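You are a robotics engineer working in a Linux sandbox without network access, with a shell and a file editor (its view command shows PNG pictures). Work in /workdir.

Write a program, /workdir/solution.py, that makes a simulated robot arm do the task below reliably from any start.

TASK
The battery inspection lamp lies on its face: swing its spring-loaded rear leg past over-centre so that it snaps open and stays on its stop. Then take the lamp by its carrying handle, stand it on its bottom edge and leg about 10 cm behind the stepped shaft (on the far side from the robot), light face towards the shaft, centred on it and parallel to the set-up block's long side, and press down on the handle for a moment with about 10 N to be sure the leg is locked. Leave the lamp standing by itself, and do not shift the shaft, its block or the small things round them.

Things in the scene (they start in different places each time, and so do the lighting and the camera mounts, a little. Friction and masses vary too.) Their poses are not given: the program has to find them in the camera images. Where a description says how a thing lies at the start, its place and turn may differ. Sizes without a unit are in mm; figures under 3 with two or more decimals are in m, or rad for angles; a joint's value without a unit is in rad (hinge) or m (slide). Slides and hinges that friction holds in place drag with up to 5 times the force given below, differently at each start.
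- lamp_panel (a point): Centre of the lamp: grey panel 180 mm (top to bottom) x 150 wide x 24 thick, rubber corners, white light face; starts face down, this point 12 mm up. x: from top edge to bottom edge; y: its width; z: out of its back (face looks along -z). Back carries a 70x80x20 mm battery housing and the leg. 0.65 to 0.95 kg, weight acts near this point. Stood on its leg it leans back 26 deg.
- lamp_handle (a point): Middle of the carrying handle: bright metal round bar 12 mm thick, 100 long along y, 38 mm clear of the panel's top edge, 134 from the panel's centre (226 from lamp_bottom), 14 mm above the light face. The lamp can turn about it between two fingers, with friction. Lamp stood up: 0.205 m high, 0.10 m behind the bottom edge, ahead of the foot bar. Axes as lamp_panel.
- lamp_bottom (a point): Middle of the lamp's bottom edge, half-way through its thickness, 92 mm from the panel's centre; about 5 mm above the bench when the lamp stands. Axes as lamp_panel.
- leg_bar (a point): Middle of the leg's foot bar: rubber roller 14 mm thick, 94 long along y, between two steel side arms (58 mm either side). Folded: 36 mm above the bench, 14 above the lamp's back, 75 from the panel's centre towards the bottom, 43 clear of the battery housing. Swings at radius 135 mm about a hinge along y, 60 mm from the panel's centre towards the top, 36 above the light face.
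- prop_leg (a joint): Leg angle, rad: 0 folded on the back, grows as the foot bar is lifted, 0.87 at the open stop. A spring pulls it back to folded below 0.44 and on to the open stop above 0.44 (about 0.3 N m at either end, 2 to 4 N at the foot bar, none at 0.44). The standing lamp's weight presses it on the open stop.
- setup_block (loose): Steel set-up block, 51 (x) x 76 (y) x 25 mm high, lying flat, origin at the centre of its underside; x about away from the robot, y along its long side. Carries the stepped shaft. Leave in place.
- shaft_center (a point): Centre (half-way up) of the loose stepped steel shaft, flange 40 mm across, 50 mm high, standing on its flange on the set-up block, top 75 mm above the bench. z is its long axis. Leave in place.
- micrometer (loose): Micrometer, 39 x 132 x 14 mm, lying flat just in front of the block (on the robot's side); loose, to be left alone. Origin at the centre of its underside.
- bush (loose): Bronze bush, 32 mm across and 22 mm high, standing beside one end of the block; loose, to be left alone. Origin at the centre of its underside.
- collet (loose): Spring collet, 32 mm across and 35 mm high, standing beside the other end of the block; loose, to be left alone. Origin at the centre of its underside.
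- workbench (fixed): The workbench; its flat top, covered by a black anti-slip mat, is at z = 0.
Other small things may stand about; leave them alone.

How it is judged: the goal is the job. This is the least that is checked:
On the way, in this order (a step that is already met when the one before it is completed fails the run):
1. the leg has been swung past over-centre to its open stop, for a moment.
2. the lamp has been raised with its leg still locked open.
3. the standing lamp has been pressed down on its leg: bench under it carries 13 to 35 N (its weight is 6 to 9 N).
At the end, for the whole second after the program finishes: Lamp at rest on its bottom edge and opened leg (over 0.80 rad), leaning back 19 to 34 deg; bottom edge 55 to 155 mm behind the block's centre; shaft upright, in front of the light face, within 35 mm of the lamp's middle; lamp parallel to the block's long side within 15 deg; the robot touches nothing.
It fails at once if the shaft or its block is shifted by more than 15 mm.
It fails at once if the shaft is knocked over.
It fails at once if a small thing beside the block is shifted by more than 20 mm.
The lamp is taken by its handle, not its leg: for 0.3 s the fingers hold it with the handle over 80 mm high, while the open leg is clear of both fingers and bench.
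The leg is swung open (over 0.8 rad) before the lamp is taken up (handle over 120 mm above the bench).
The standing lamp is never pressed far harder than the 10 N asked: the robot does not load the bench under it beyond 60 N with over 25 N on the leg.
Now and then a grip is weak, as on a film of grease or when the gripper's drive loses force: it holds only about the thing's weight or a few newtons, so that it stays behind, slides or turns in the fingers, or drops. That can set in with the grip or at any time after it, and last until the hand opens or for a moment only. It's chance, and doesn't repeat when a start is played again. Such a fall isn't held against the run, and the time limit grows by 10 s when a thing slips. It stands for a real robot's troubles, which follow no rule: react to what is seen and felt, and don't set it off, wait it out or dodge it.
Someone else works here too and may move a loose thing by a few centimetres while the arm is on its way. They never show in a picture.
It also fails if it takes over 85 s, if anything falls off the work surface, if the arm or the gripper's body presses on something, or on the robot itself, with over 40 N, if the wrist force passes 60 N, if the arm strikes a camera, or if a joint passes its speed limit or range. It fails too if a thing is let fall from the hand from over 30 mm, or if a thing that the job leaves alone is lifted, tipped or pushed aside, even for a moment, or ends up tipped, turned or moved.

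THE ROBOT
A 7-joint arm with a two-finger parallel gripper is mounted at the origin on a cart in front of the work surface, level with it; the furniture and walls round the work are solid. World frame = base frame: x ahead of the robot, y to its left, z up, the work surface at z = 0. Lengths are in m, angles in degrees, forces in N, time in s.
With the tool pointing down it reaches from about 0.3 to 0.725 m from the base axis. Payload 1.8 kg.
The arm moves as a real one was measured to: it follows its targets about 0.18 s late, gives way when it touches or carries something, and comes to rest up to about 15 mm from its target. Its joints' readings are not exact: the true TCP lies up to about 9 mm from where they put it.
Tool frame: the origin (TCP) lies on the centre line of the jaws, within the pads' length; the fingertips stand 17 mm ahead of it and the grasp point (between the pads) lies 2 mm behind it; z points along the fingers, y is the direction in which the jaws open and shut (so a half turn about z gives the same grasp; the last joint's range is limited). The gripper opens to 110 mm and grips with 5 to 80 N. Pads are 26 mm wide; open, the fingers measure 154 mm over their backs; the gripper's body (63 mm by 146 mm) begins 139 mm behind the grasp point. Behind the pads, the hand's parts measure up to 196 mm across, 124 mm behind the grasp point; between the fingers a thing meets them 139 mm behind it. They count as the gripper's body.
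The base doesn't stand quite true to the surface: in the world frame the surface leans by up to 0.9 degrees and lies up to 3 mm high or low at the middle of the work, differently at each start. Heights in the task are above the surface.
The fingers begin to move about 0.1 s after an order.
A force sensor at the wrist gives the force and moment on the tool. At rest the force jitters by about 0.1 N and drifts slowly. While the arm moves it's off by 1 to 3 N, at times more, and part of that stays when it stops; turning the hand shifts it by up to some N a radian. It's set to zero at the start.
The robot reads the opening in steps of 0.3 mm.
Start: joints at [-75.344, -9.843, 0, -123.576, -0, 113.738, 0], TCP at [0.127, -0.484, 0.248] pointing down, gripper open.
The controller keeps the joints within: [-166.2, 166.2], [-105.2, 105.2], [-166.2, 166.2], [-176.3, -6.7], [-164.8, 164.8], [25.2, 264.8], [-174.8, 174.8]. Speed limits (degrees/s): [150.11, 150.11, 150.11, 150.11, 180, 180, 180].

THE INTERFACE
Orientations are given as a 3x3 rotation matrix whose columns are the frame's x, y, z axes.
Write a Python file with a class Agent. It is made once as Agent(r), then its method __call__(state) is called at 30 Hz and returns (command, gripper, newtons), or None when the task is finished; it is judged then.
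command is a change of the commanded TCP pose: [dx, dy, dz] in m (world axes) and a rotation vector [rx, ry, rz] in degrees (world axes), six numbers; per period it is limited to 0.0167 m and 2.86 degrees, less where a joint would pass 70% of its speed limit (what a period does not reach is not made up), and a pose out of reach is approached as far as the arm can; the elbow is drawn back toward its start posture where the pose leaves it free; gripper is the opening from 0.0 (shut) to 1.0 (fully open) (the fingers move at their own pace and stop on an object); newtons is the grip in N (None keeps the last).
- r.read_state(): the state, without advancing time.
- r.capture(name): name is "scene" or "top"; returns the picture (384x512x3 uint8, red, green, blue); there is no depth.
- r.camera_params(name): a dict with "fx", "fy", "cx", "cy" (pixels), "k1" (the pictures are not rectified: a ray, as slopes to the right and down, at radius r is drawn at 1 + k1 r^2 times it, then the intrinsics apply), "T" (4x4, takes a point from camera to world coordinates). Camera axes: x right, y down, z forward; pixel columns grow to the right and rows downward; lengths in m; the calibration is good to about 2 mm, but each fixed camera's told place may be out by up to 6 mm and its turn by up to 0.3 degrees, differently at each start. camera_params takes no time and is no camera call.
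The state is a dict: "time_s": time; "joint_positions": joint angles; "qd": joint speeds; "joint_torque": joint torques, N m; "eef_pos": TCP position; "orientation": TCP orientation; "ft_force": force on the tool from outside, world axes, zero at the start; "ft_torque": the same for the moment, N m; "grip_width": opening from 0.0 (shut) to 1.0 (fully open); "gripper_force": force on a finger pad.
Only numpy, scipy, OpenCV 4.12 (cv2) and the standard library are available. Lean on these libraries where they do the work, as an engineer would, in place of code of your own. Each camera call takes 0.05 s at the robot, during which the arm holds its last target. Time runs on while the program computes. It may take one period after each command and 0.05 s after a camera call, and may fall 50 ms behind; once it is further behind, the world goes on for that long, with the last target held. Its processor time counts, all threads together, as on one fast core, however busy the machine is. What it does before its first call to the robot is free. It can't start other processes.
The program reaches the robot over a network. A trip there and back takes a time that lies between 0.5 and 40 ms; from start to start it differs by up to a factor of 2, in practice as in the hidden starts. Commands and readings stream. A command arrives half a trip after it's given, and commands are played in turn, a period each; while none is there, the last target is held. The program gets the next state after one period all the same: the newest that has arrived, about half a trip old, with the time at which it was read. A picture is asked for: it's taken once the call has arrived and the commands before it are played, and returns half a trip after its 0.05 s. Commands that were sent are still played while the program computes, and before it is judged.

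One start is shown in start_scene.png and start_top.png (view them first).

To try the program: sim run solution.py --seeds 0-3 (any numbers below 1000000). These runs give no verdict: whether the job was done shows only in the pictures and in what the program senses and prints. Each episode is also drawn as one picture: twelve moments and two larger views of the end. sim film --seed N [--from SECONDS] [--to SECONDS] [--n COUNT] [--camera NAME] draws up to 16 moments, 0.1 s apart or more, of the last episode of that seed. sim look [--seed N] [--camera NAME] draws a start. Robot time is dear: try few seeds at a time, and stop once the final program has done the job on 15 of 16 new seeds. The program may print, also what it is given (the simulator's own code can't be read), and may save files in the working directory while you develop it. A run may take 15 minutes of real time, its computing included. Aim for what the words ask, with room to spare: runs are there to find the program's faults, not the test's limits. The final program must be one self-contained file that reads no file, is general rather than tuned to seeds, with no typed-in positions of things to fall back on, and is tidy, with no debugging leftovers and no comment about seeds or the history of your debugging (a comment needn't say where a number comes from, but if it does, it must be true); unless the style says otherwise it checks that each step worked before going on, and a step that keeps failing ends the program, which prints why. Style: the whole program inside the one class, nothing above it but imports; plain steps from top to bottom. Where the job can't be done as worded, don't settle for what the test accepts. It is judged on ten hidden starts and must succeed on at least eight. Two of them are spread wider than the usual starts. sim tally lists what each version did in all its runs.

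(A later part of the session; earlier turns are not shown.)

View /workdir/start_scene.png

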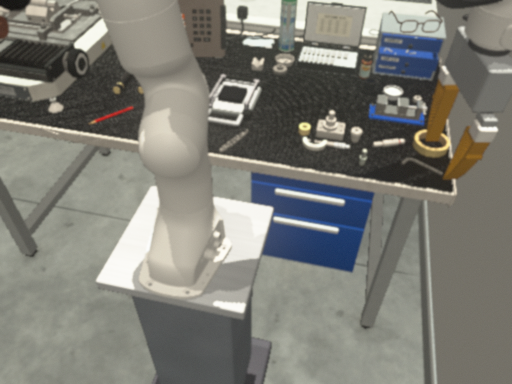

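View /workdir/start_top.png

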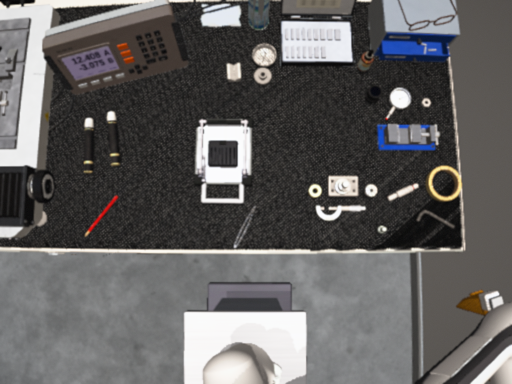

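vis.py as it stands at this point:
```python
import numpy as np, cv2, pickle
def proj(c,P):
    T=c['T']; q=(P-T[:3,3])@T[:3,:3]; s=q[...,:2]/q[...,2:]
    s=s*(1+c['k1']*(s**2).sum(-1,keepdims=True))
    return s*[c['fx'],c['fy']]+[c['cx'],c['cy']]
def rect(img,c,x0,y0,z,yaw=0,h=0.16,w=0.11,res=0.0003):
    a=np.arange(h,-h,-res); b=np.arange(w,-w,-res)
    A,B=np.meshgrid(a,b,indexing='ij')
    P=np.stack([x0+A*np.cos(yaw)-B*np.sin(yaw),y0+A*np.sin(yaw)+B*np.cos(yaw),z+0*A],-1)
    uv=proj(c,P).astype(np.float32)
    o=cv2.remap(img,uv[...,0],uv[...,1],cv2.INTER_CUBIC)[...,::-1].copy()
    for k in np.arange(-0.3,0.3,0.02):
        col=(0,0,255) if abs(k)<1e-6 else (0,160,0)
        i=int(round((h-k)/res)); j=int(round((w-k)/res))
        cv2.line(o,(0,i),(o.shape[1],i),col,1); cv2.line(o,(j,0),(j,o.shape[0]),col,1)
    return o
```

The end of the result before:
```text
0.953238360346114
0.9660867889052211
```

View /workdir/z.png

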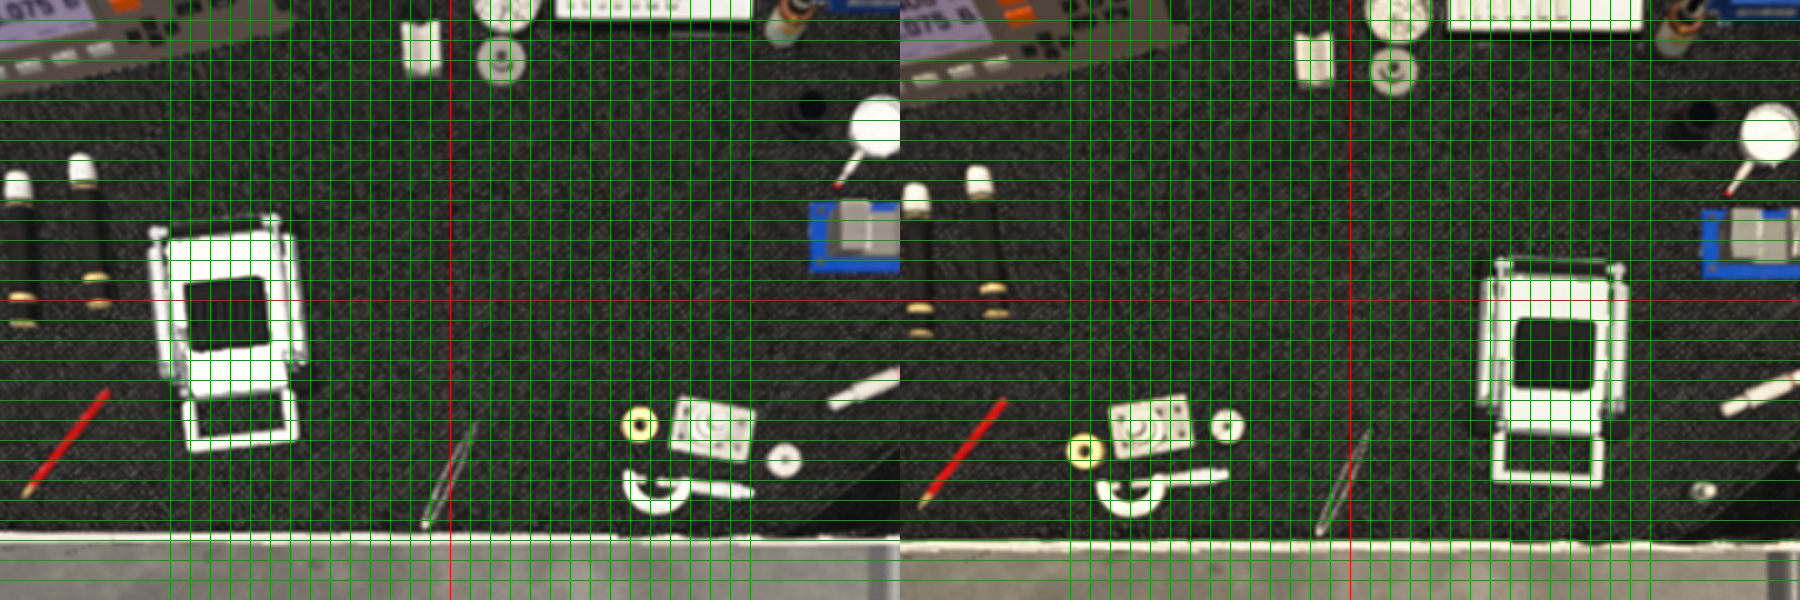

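```bash
cd /workdir; python3 -c "
from vis import *
o=[]
d=pickle.load(open('data/s01.pkl','rb'))
for z in (.014,.024,.044):
    o.append(rect(d['top'][0],d['topp'],0.501-(z-.014)*.16,-0.204+(z-.014)*.16,z,yaw=-0.055))
cv2.imwrite('z.png',np.hstack(o))
o=[]
for k,p in ((0,(.42,-.263,-.17)),(1,(.423,.198,.15))):
  d=pickle.load(open('data/s0%d.pkl'%k,'rb'))
  o.append(rect(d['top'][0],d['topp'],p[0],p[1],.025,yaw=p[2],h=.09,w=.1,res=.00025))
cv2.imwrite('z2.png',np.hstack(o))
"
```

View /workdir/z.png

View /workdir/z2.png

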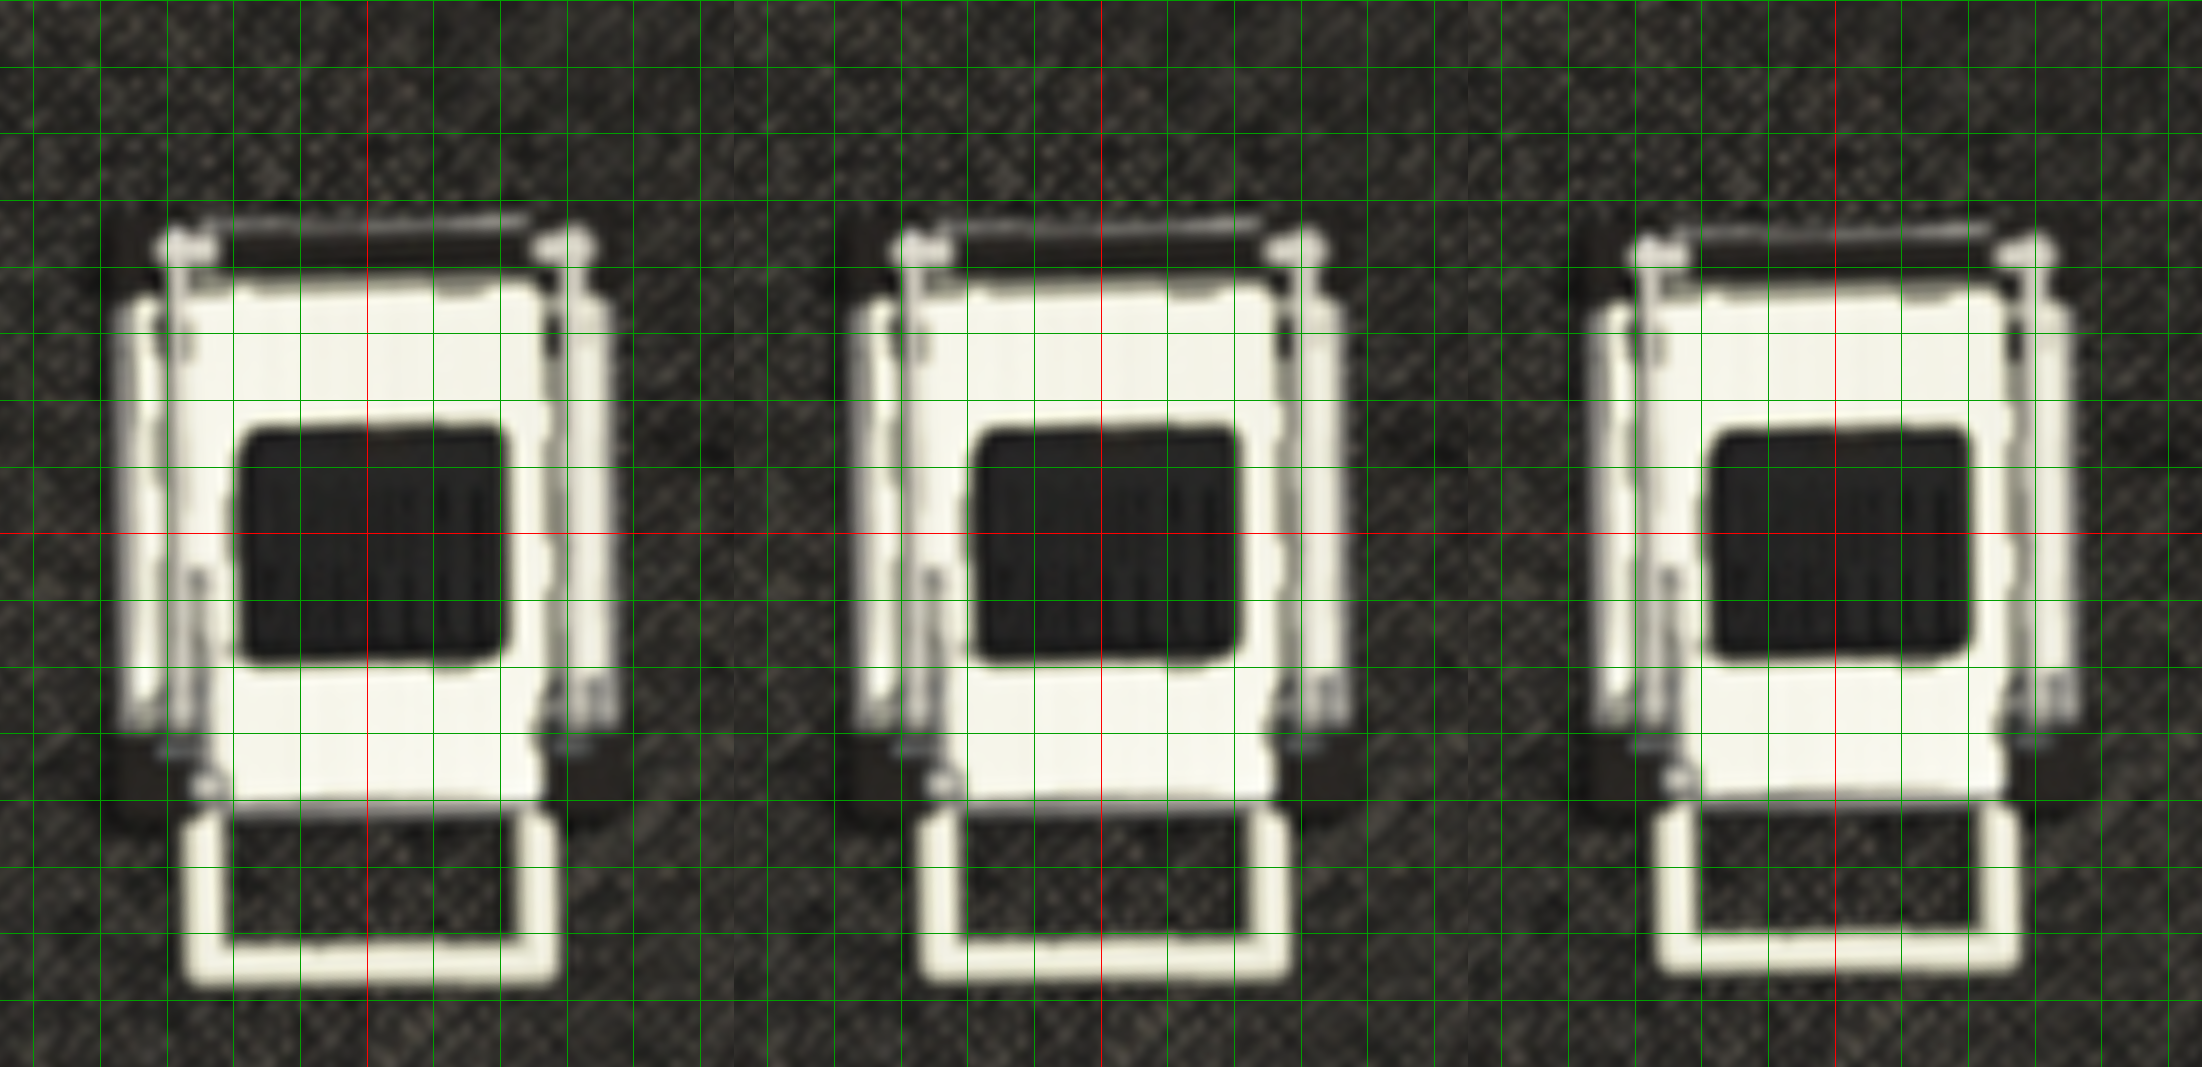

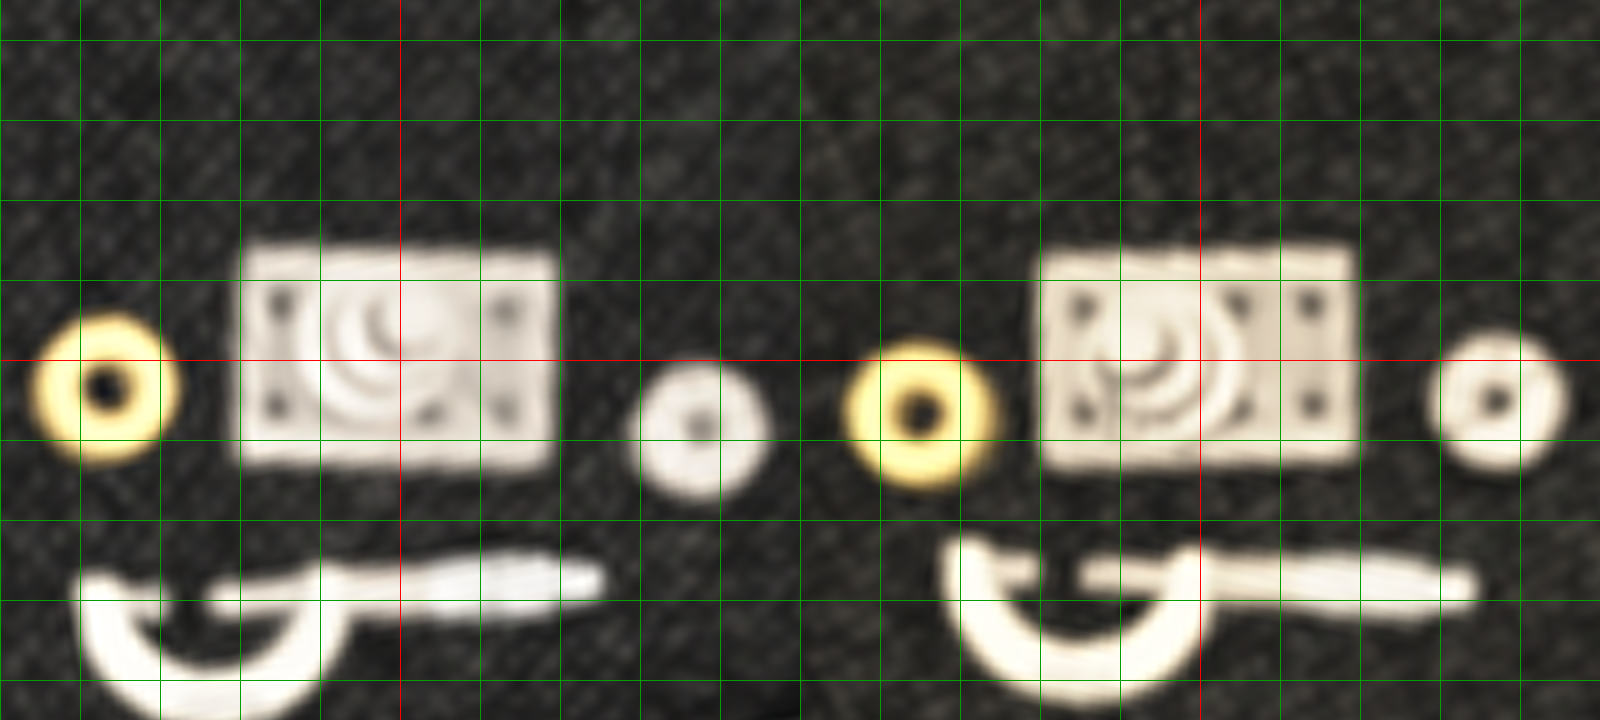

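```bash
cd /workdir; cat > base.py <<'E'
import numpy as np, cv2, pickle, os
from scipy.ndimage import map_coordinates
from scipy.optimize import minimize
from scipy.spatial.transform import Rotation as Rot
class Base:
    def project(s,c,P):
        T=c['T']; q=(P-T[:3,3])@T[:3,:3]; u=q[...,:2]/q[...,2:]
        u=u*(1+c['k1']*(u**2).sum(-1,keepdims=True))
        return u*[c['fx'],c['fy']]+[c['cx'],c['cy']]
    def sample(s,img,c,P):
        uv=s.project(c,P)
        return map_coordinates(img,[uv[...,1],uv[...,0]],order=1,mode='nearest')
    def place(s,pose,P):
        return Rot.from_euler('z',pose[2]).apply(P)+[pose[0],pose[1],0]
    def outline(s,edges):
        B,D=[],[]
        for x0,y0,x1,y1,z in edges:
            a,b=np.array([x0,y0,z],float),np.array([x1,y1,z],float)
            L=np.linalg.norm(b-a); n=np.cross([0,0,1],b-a)/L
            p=np.linspace(a,b,int(L/5)+1)
            B.append(p+3*n); D.append(p-3*n)
        return np.vstack(B)/1e3,np.vstack(D)/1e3
    def bright(s,img):
        g=img.astype(np.float32).mean(2)
        return np.clip((g-60)/140,0,1)
    def find(s,g,c,model,yaws):
        B,D=model; res=.004; z=B[:,2].mean()
        xs,ys=np.arange(.15,.95,res),np.arange(-.6,.6,res)
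        X,Y=np.meshgrid(xs,ys,indexing='ij')
        plan=s.sample(g,c,np.stack([X,Y,X*0+z],-1)).astype(np.float32)
        best=[]
        for yaw in yaws:
            k=np.zeros((81,81),np.float32)
            for P,w in ((B,1),(D,-1)):
                ij=np.rint(s.place((0,0,yaw),P)[:,:2]/res).astype(int)+40
                np.add.at(k,tuple(ij.T),w/len(P))
            m=cv2.filter2D(plan,-1,k,borderType=cv2.BORDER_CONSTANT)
            i,j=np.unravel_index(m.argmax(),m.shape); best.append((m[i,j],xs[i],ys[j],yaw))
        p0=np.array(max(best)[1:])
        def cost(p): return -(s.sample(g,c,s.place(p,B))-s.sample(g,c,s.place(p,D))).mean()
        f=minimize(cost,p0,method='Nelder-Mead',options=dict(initial_simplex=p0+np.vstack([np.zeros(3),np.diag([.003,.003,.04])]),xatol=3e-4,fatol=1e-3))
        return f.x,-f.fun
    LAMP=[(-140,50,-140,-50,14),(-128,-40,-128,40,14),(-134,-56,-98,-56,14),(-98,56,-134,56,14),(-124,44,-96,44,14),(-96,-44,-124,-44,14),
          (-89,40,-89,-40,18),(-45,-34,-45,34,34),(25,34,25,-34,44),(-40,41,20,41,38),(20,-41,-40,-41,38),(-55,-75,55,-75,20),(55,75,-55,75,20)]
    BLOCK=[(-26,35,-26,-35,24),(26,-35,26,35,25),(-23,-39,23,-39,24),(23,39,-23,39,24)]
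E
python3 -c "
from base import *
import time
b=Base()
d0=pickle.load(open('data/s00.pkl','rb'));d1=pickle.load(open('data/s01.pkl','rb'))
L=[(d0['top'][0],d0['topp']),(d1['top'][0],d1['topp'])]+[(cv2.imread('pics/look_%d.png'%i)[...,::-1],d1['topp']) for i in range(3,11)]
for im,c in L:
    t=time.time();g=b.bright(im)
    print(b.find(g,c,b.outline(b.LAMP),np.radians(np.arange(-48,49,4))),b.find(g,c,b.outline(b.BLOCK),np.radians(np.arange(-40,41,5))),time.time()-t)
a=cv2.imread('pics/look_1.png')
cv2.imwrite('z2.png',cv2.resize(a[0:200,380:512],None,fx=6,fy=6,interpolation=cv2.INTER_CUBIC))
"
```

View /workdir/z2.png

```text
(array([0.54398596, 0.22292264, 0.0979114 ]), np.float64(0.7866927981376648)) (array([ 0.42073355, -0.26201403, -0.19674586]), np.float64(0.8506385684013367)) 0.47205328941345215
(array([ 0.50547418, -0.20212761, -0.02567724]), np.float64(0.7799811959266663)) (array([0.42365518, 0.1990304 , 0.17801327]), np.float64(0.8970648050308228)) 0.45703887939453125
(array([ 0.5786026 , -0.12545564, -0.16802707]), np.float64(0.6507632732391357)) (array([0.40506298, 0.17309702, 0.02614697]), np.float64(0.9039359092712402)) 0.4577319622039795
(array([ 0.53501251,  0.17013557, -0.17614235]), np.float64(0.7484939694404602)) (array([ 0.45627988, -0.20780449, -0.16154674]), np.float64(0.9367994666099548)) 0.45465087890625
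(array([ 0.54244246, -0.22365178, -0.20317144]), np.float64(0.6050164699554443)) (array([ 0.4269529 ,  0.1465689 , -0.09127866]), np.float64(0.9280559420585632)) 0.45324277877807617
(array([ 0.59998682,  0.11349022, -0.15379462]), np.float64(0.5752982497215271)) (array([ 0.41004424, -0.20326474, -0.08102415]), np.float64(0.8924612998962402)) 0.4575071334838867
(array([ 0.555936  , -0.15885674,  0.16875987]), np.float64(0.7740632891654968)) (array([ 0.46144961,  0.09602654, -0.1134729 ]), np.float64(0.893656313419342)) 0.4540555477142334
(array([ 0.53446254,  0.16915179, -0.07422679]), np.float64(0.7137197852134705)) (array([ 0.45911454, -0.18246118,  0.12368017]), np.float64(0.9344184994697571)) 0.45462822914123535
(array([ 0.57910177, -0.06799111,  0.15953595]), np.float64(0.5895872712135315)) (array([0.43053661, 0.20252082, 0.06732353]), np.float64(0.8906568884849548)) 0.4524660110473633
(array([0.5740589 , 0.12385545, 0.19858404]), np.float64(0.5740954279899597)) (array([ 0.48171224, -0.21934734, -0.12843628]), np.float64(0.8781857490539551)) 0.45434021949768066
```

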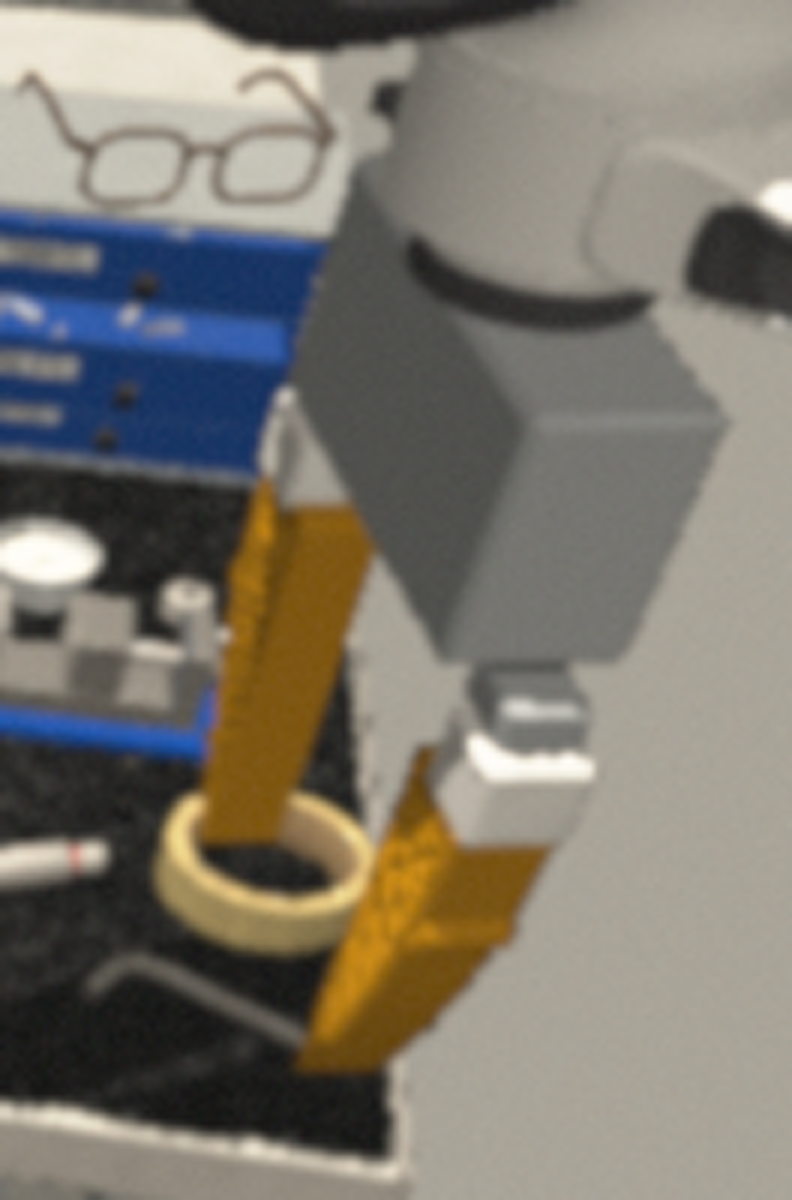

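```bash
cd /workdir; cat > p2_body.py <<'E'
class Agent(Base):
    def __init__(s,r):
        s.r=r; s.gen=s.run(); s.log=[]; s.pics=[]; s.tag=''; s.w=1.; s.N=20
    def __call__(s,st):
        s.st=st
        out=next(s.gen,None)
        s.log.append((s.tag,st,s.ref.copy(),s.cmd.copy()))
        if out is None:
            k=len([f for f in os.listdir('data') if f.startswith('r')])
            pickle.dump(dict(log=s.log,pics=s.pics,cam={n:s.r.camera_params(n) for n in('top','scene')}),open('data/r%02d.pkl'%k,'wb')); print('saved',k)
        return out
    def snap(s,t):
        s.pics.append((t,s.st,s.r.capture('top'),s.r.capture('scene'))); s.say(t)
    def say(s,t):
        s.tag=t
        print('%5.1f'%s.st['time_s'],t,'p',np.round(s.st['eef_pos']*1e3,1),'ref',np.round(s.ref*1e3,1),'bias',np.round(s.bias*1e3,1),'F',np.round(s.st['ft_force'],1),'w %.1f'%(s.st['grip_width']*110),'dR',np.round((Rot.from_matrix(s.st['orientation'])*s.R.inv()).as_rotvec(degrees=True),1))
    def tick(s):
        d=s.ref+s.bias-s.cmd; s.cmd=s.cmd+d
        rv=(s.R*s.cmdR.inv()).as_rotvec(degrees=True); s.cmdR=s.R
        yield np.r_[d,rv],s.w,s.N
    def wait(s,t):
        for _ in range(int(t*30)): yield from s.tick()
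    def move(s,p,R=None,v=.25):
        p0,R0=s.ref.copy(),s.R; rv=((R0 if R is None else R)*R0.inv()).as_rotvec()
        n=int(30*max(np.linalg.norm(p-p0)/v,np.linalg.norm(rv)/.7,.4))
        for i in range(1,n+1):
            u=.5-.5*np.cos(np.pi*i/n); s.ref=p0+u*(p-p0); s.R=Rot.from_rotvec(u*rv)*R0
            yield from s.tick()
    def settle(s,t=1.):
        yield from s.wait(.3)
        for _ in range(int(t*30)):
            s.bias+=.08*(s.ref-s.st['eef_pos']); yield from s.tick()
    def touch(s,d,L,v=.02,f=4):
        f0=s.st['ft_force'].copy(); d=np.array(d,float)
        for _ in range(int(L/v*30)):
            s.ref=s.ref+d*v/30; yield from s.tick()
            if -(s.st['ft_force']-f0)@d>f: return True
        return False
    def tool(s,yaw,tilt=0):
        return Rot.from_euler('z',yaw)*Rot.from_euler('y',tilt)*Rot.from_matrix([[0,-1,0],[-1,0,0],[0,0,-1]])
    def run(s):
        s.ref=s.st['eef_pos'].copy(); s.cmd=s.ref.copy(); s.bias=np.zeros(3); s.R=s.cmdR=Rot.from_matrix(s.st['orientation'])
        s.snap('start'); c=s.r.camera_params('top'); g=s.bright(s.pics[0][2])
        L,q=s.find(g,c,s.outline(s.LAMP),np.radians(np.arange(-48,49,4)))
        B,q2=s.find(g,c,s.outline(s.BLOCK),np.radians(np.arange(-40,41,5)))
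        print(L,q,B,q2); P=lambda x,z:s.place(L,np.array([x,0,z])); ex=P(1,0)-P(0,0)
        s.w=.4
        yield from s.move(np.array([.4,-.25,.22]),s.tool(L[2])); s.snap('via')
        yield from s.move(P(.075,.09)); yield from s.wait(.5); s.say('unsettled'); yield from s.settle(); s.snap('hover')
        ok=yield from s.touch([0,0,-1],.08); s.say('touch %s'%ok)
        yield from s.wait(.5); s.say('rest'); z0=s.st['eef_pos'][2]
        yield from s.move(np.r_[s.ref[:2],z0+.004]); yield from s.settle(.5); s.say('up')
        s.w=0; s.N=15; yield from s.wait(1.); s.snap('grip')
        p0=s.ref.copy()
        for i in range(1,76):
            a=.72*(.5-.5*np.cos(np.pi*i/75)); s.ref=p0+.135*(ex*(np.cos(a)-1)+[0,0,np.sin(a)]); yield from s.tick()
        yield from s.wait(.5); s.snap('swung')
        s.w=.8; yield from s.wait(1); s.snap('released')
        yield from s.move(s.ref+[0,0,.08]); s.w=.36
        yield from s.move(np.array([.4,-.3*np.sign(L[1]),.24])); yield from s.wait(.3); s.snap('aside')
        yield from s.move(P(-.134,.2)); yield from s.move(P(-.134,.06)); yield from s.settle(); s.snap('hover2')
        ok=yield from s.touch([0,0,-1],.07); s.say('touch %s'%ok)
        yield from s.wait(.3); z0=s.st['eef_pos'][2]
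        yield from s.move(np.r_[s.ref[:2],z0+.002]); yield from s.settle(.5); s.say('up')
        s.w=0; s.N=40; yield from s.wait(1.); s.snap('grip2')
        p0=s.ref.copy()
        for k in range(1,5):
            for i in range(1,31):
                a=np.radians(29*(k-1+i/30)); s.ref=p0+.226*(ex*(1-np.cos(a))+[0,0,np.sin(a)])+[0,0,.012*(1-np.cos(a))*.5]; yield from s.tick()
            yield from s.wait(.4); s.snap('arc%d'%k)
        s.w=.5; yield from s.wait(1); s.snap('open')
        yield from s.move(s.ref+[0,0,.08])
        yield from s.move(np.array([.4,-.3*np.sign(L[1]),.3])); yield from s.wait(.3); s.snap('end')
E
cat base.py p2_body.py > p2.py; sim run p2.py --seeds 1; ls pics
```

```text
seed 1: ran (40.42 s, 1.32 s of it while the program computed)
  peaks (forces smoothed over 0.04 s; joint_speed as a share of its limit): {'wrist_N': 8.7, 'joint_speed': 0.41}
  printed:
      0.0 start p [ 126.6 -484.1  249.1] ref [ 126.6 -484.1  249.1] bias [0. 0. 0.] F [0. 0. 0.] w 110.1 dR [0. 0. 0.]
    [ 0.50547418 -0.20212761 -0.02567724] 0.7799811959266663 [0.42365518 0.1990304  0.17801327] 0.8970648050308228
      2.8 via p [ 382.1 -259.8  226. ] ref [ 400. -250.  220.] bias [0. 0. 0.] F [0.3 1.2 1.8] w 44.1 dR [-0.6  0.9  2.8]
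      4.3 unsettled p [ 576.3 -200.9   87.5] ref [ 580.4 -204.1   90. ] bias [0. 0. 0.] F [-0.7 -0.6  0.3] w 44.1 dR [ 0.6 -0.1  0.6]
      5.6 hover p [ 582.1 -204.2   89. ] ref [ 580.4 -204.1   90. ] bias [2.3 1.9 4.2] F [-0.7 -0.3 -0.2] w 44.1 dR [-0.8 -0.   0.1]
      9.0 touch True p [ 581.5 -203.9   38.8] ref [ 580.4 -204.1   26. ] bias [2.3 1.9 4.2] F [-1.6 -0.   4.7] w 44.1 dR [-0.6  0.8 -0.9]
      9.5 rest p [ 581.5 -203.9   38.7] ref [ 580.4 -204.1   26. ] bias [2.3 1.9 4.2] F [-1.8  0.2  5.5] w 44.1 dR [-0.6  0.9 -0.9]
     10.7 up p [ 583.5 -204.9   43.6] ref [ 580.4 -204.1   42.7] bias [-1.5  2.6  3.1] F [-0.7 -0.4  0.2] w 44.1 dR [-0.7  0.4 -0.9]
     11.7 grip p [ 584.1 -205.1   43.7] ref [ 580.4 -204.1   42.7] bias [-1.5  2.6  3.1] F [ 0.6 -0.9 -0.1] w 11.3 dR [-0.8  0.3 -0.8]
     14.9 swung p [ 554.2 -204.1  132.6] ref [ 547.  -203.2  131.8] bias [-1.5  2.6  3.1] F [-0.3  0.2 -0.3] w 11.3 dR [-1.1  0.1 -0.8]
     16.0 released p [ 552.4 -205.1  132.7] ref [ 547.  -203.2  131.8] bias [-1.5  2.6  3.1] F [-0.6 -0.4  0.1] w 87.9 dR [-1.   0.3 -1. ]
     18.9 aside p [396.1 299.8 241. ] ref [400. 300. 240.] bias [-1.5  2.6  3.1] F [-0.7 -0.6  0.2] w 39.7 dR [ 0.3 -0.6  0.8]
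     22.9 hover2 p [ 371.8 -198.4   62. ] ref [ 371.5 -198.7   60. ] bias [ 4.5 -1.   4.3] F [-0.4 -0.1  0.2] w 39.7 dR [-0.6  0.7 -0.8]
     25.8 touch True p [ 375.5 -200.2   19.2] ref [ 371.5 -198.7    6.7] bias [ 4.5 -1.   4.3] F [-1.7  0.   5.4] w 39.7 dR [-0.5  0.8 -0.7]
     27.3 up p [ 376.8 -201.2   21.1] ref [ 371.5 -198.7   21.1] bias [-1.5  1.5  5.2] F [-0.9 -0.7  0.1] w 39.7 dR [-0.6  0.5 -0.8]
     28.3 grip2 p [ 375.3 -200.6   21.5] ref [ 371.5 -198.7   21.1] bias [-1.5  1.5  5.2] F [ 0.1 -1.  -2.4] w 8.3 dR [-0.5  0.6 -0.8]
     29.8 arc1 p [ 392.5 -199.3  121.4] ref [ 399.8 -199.4  131.4] bias [-1.5  1.5  5.2] F [ 0.3 -1.  -6.4] w 8.3 dR [-0.4  1.2  0.4]
     31.4 arc2 p [ 461.8 -202.2  206.8] ref [ 477.7 -201.4  215.6] bias [-1.5  1.5  5.2] F [-1.2 -0.3 -5.1] w 8.3 dR [-0.6  1.4  1.1]
     32.9 arc3 p [ 572.7 -202.8  236.7] ref [ 585.6 -204.2  252.4] bias [-1.5  1.5  5.2] F [-0.3 -0.7 -8. ] w 8.3 dR [-0.2  1.3  1. ]
     34.5 arc4 p [ 679.5 -197.   236.3] ref [ 696.5 -207.   232.8] bias [-1.5  1.5  5.2] F [-2.7  2.   1.4] w 8.3 dR [0.5 1.3 0.8]
     35.6 open p [ 687.5 -201.5  237.9] ref [ 696.5 -207.   232.8] bias [-1.5  1.5  5.2] F [-0.2  0.3 -0. ] w 54.9 dR [0.2 0.5 0.7]
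     38.8 end p [400.7 300.  306.8] ref [400. 300. 300.] bias [-1.5  1.5  5.2] F [-0.8 -0.4  0.3] w 54.9 dR [-0.9  0.5  1.1]
    saved 0
seed 1 drawn, picture: /workdir/pics/film_3_1.png
1 run
film_3_1.png
look_1.png
look_10.png
look_11.png
look_3.png
look_4.png
look_5.png
look_6.png
look_7.png
look_8.png
look_9.png
```

View /workdir/pics/film_3_1.png

```bash
cd /workdir; cat > show.py <<'E'
import sys,pickle,cv2,numpy as np
d=pickle.load(open('data/r%02d.pkl'%int(sys.argv[1]),'rb'))
o=[]
for t,st,a,b in d['pics']:
    a=cv2.resize(a[20:260,100:460,::-1].copy(),None,fx=1.3,fy=1.3,interpolation=cv2.INTER_CUBIC)
    b=cv2.resize(b[0:190,170:455,::-1].copy(),a.shape[1::-1],interpolation=cv2.INTER_CUBIC)
    cv2.putText(a,t,(5,20),0,.7,(0,255,0),2); o.append(np.hstack([a,b]))
if len(o)%2:o.append(o[0]*0)
cv2.imwrite('m.png',np.vstack([np.hstack(o[i:i+2]) for i in range(0,len(o),2)]))
E
python3 show.py 0; python3 -c "import matplotlib; print(matplotlib.__version__)"
```

View /workdir/m.png

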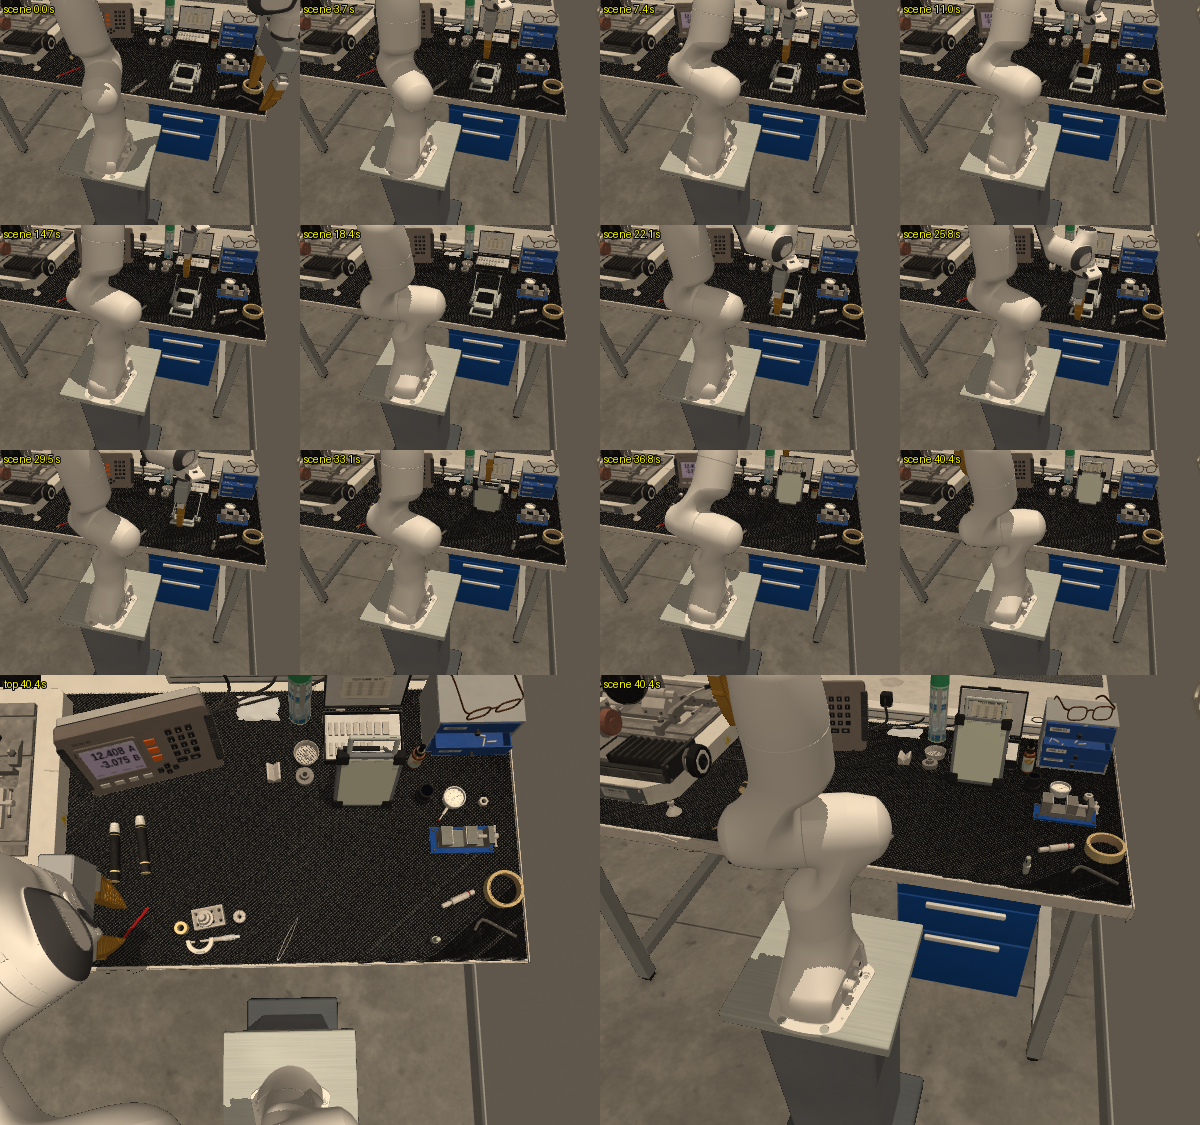

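```text
Traceback (most recent call last):
  File "<string>", line 1, in <module>
    import matplotlib; print(matplotlib.__version__)
    ^^^^^^^^^^^^^^^^^
ModuleNotFoundError: No module named 'matplotlib'
```

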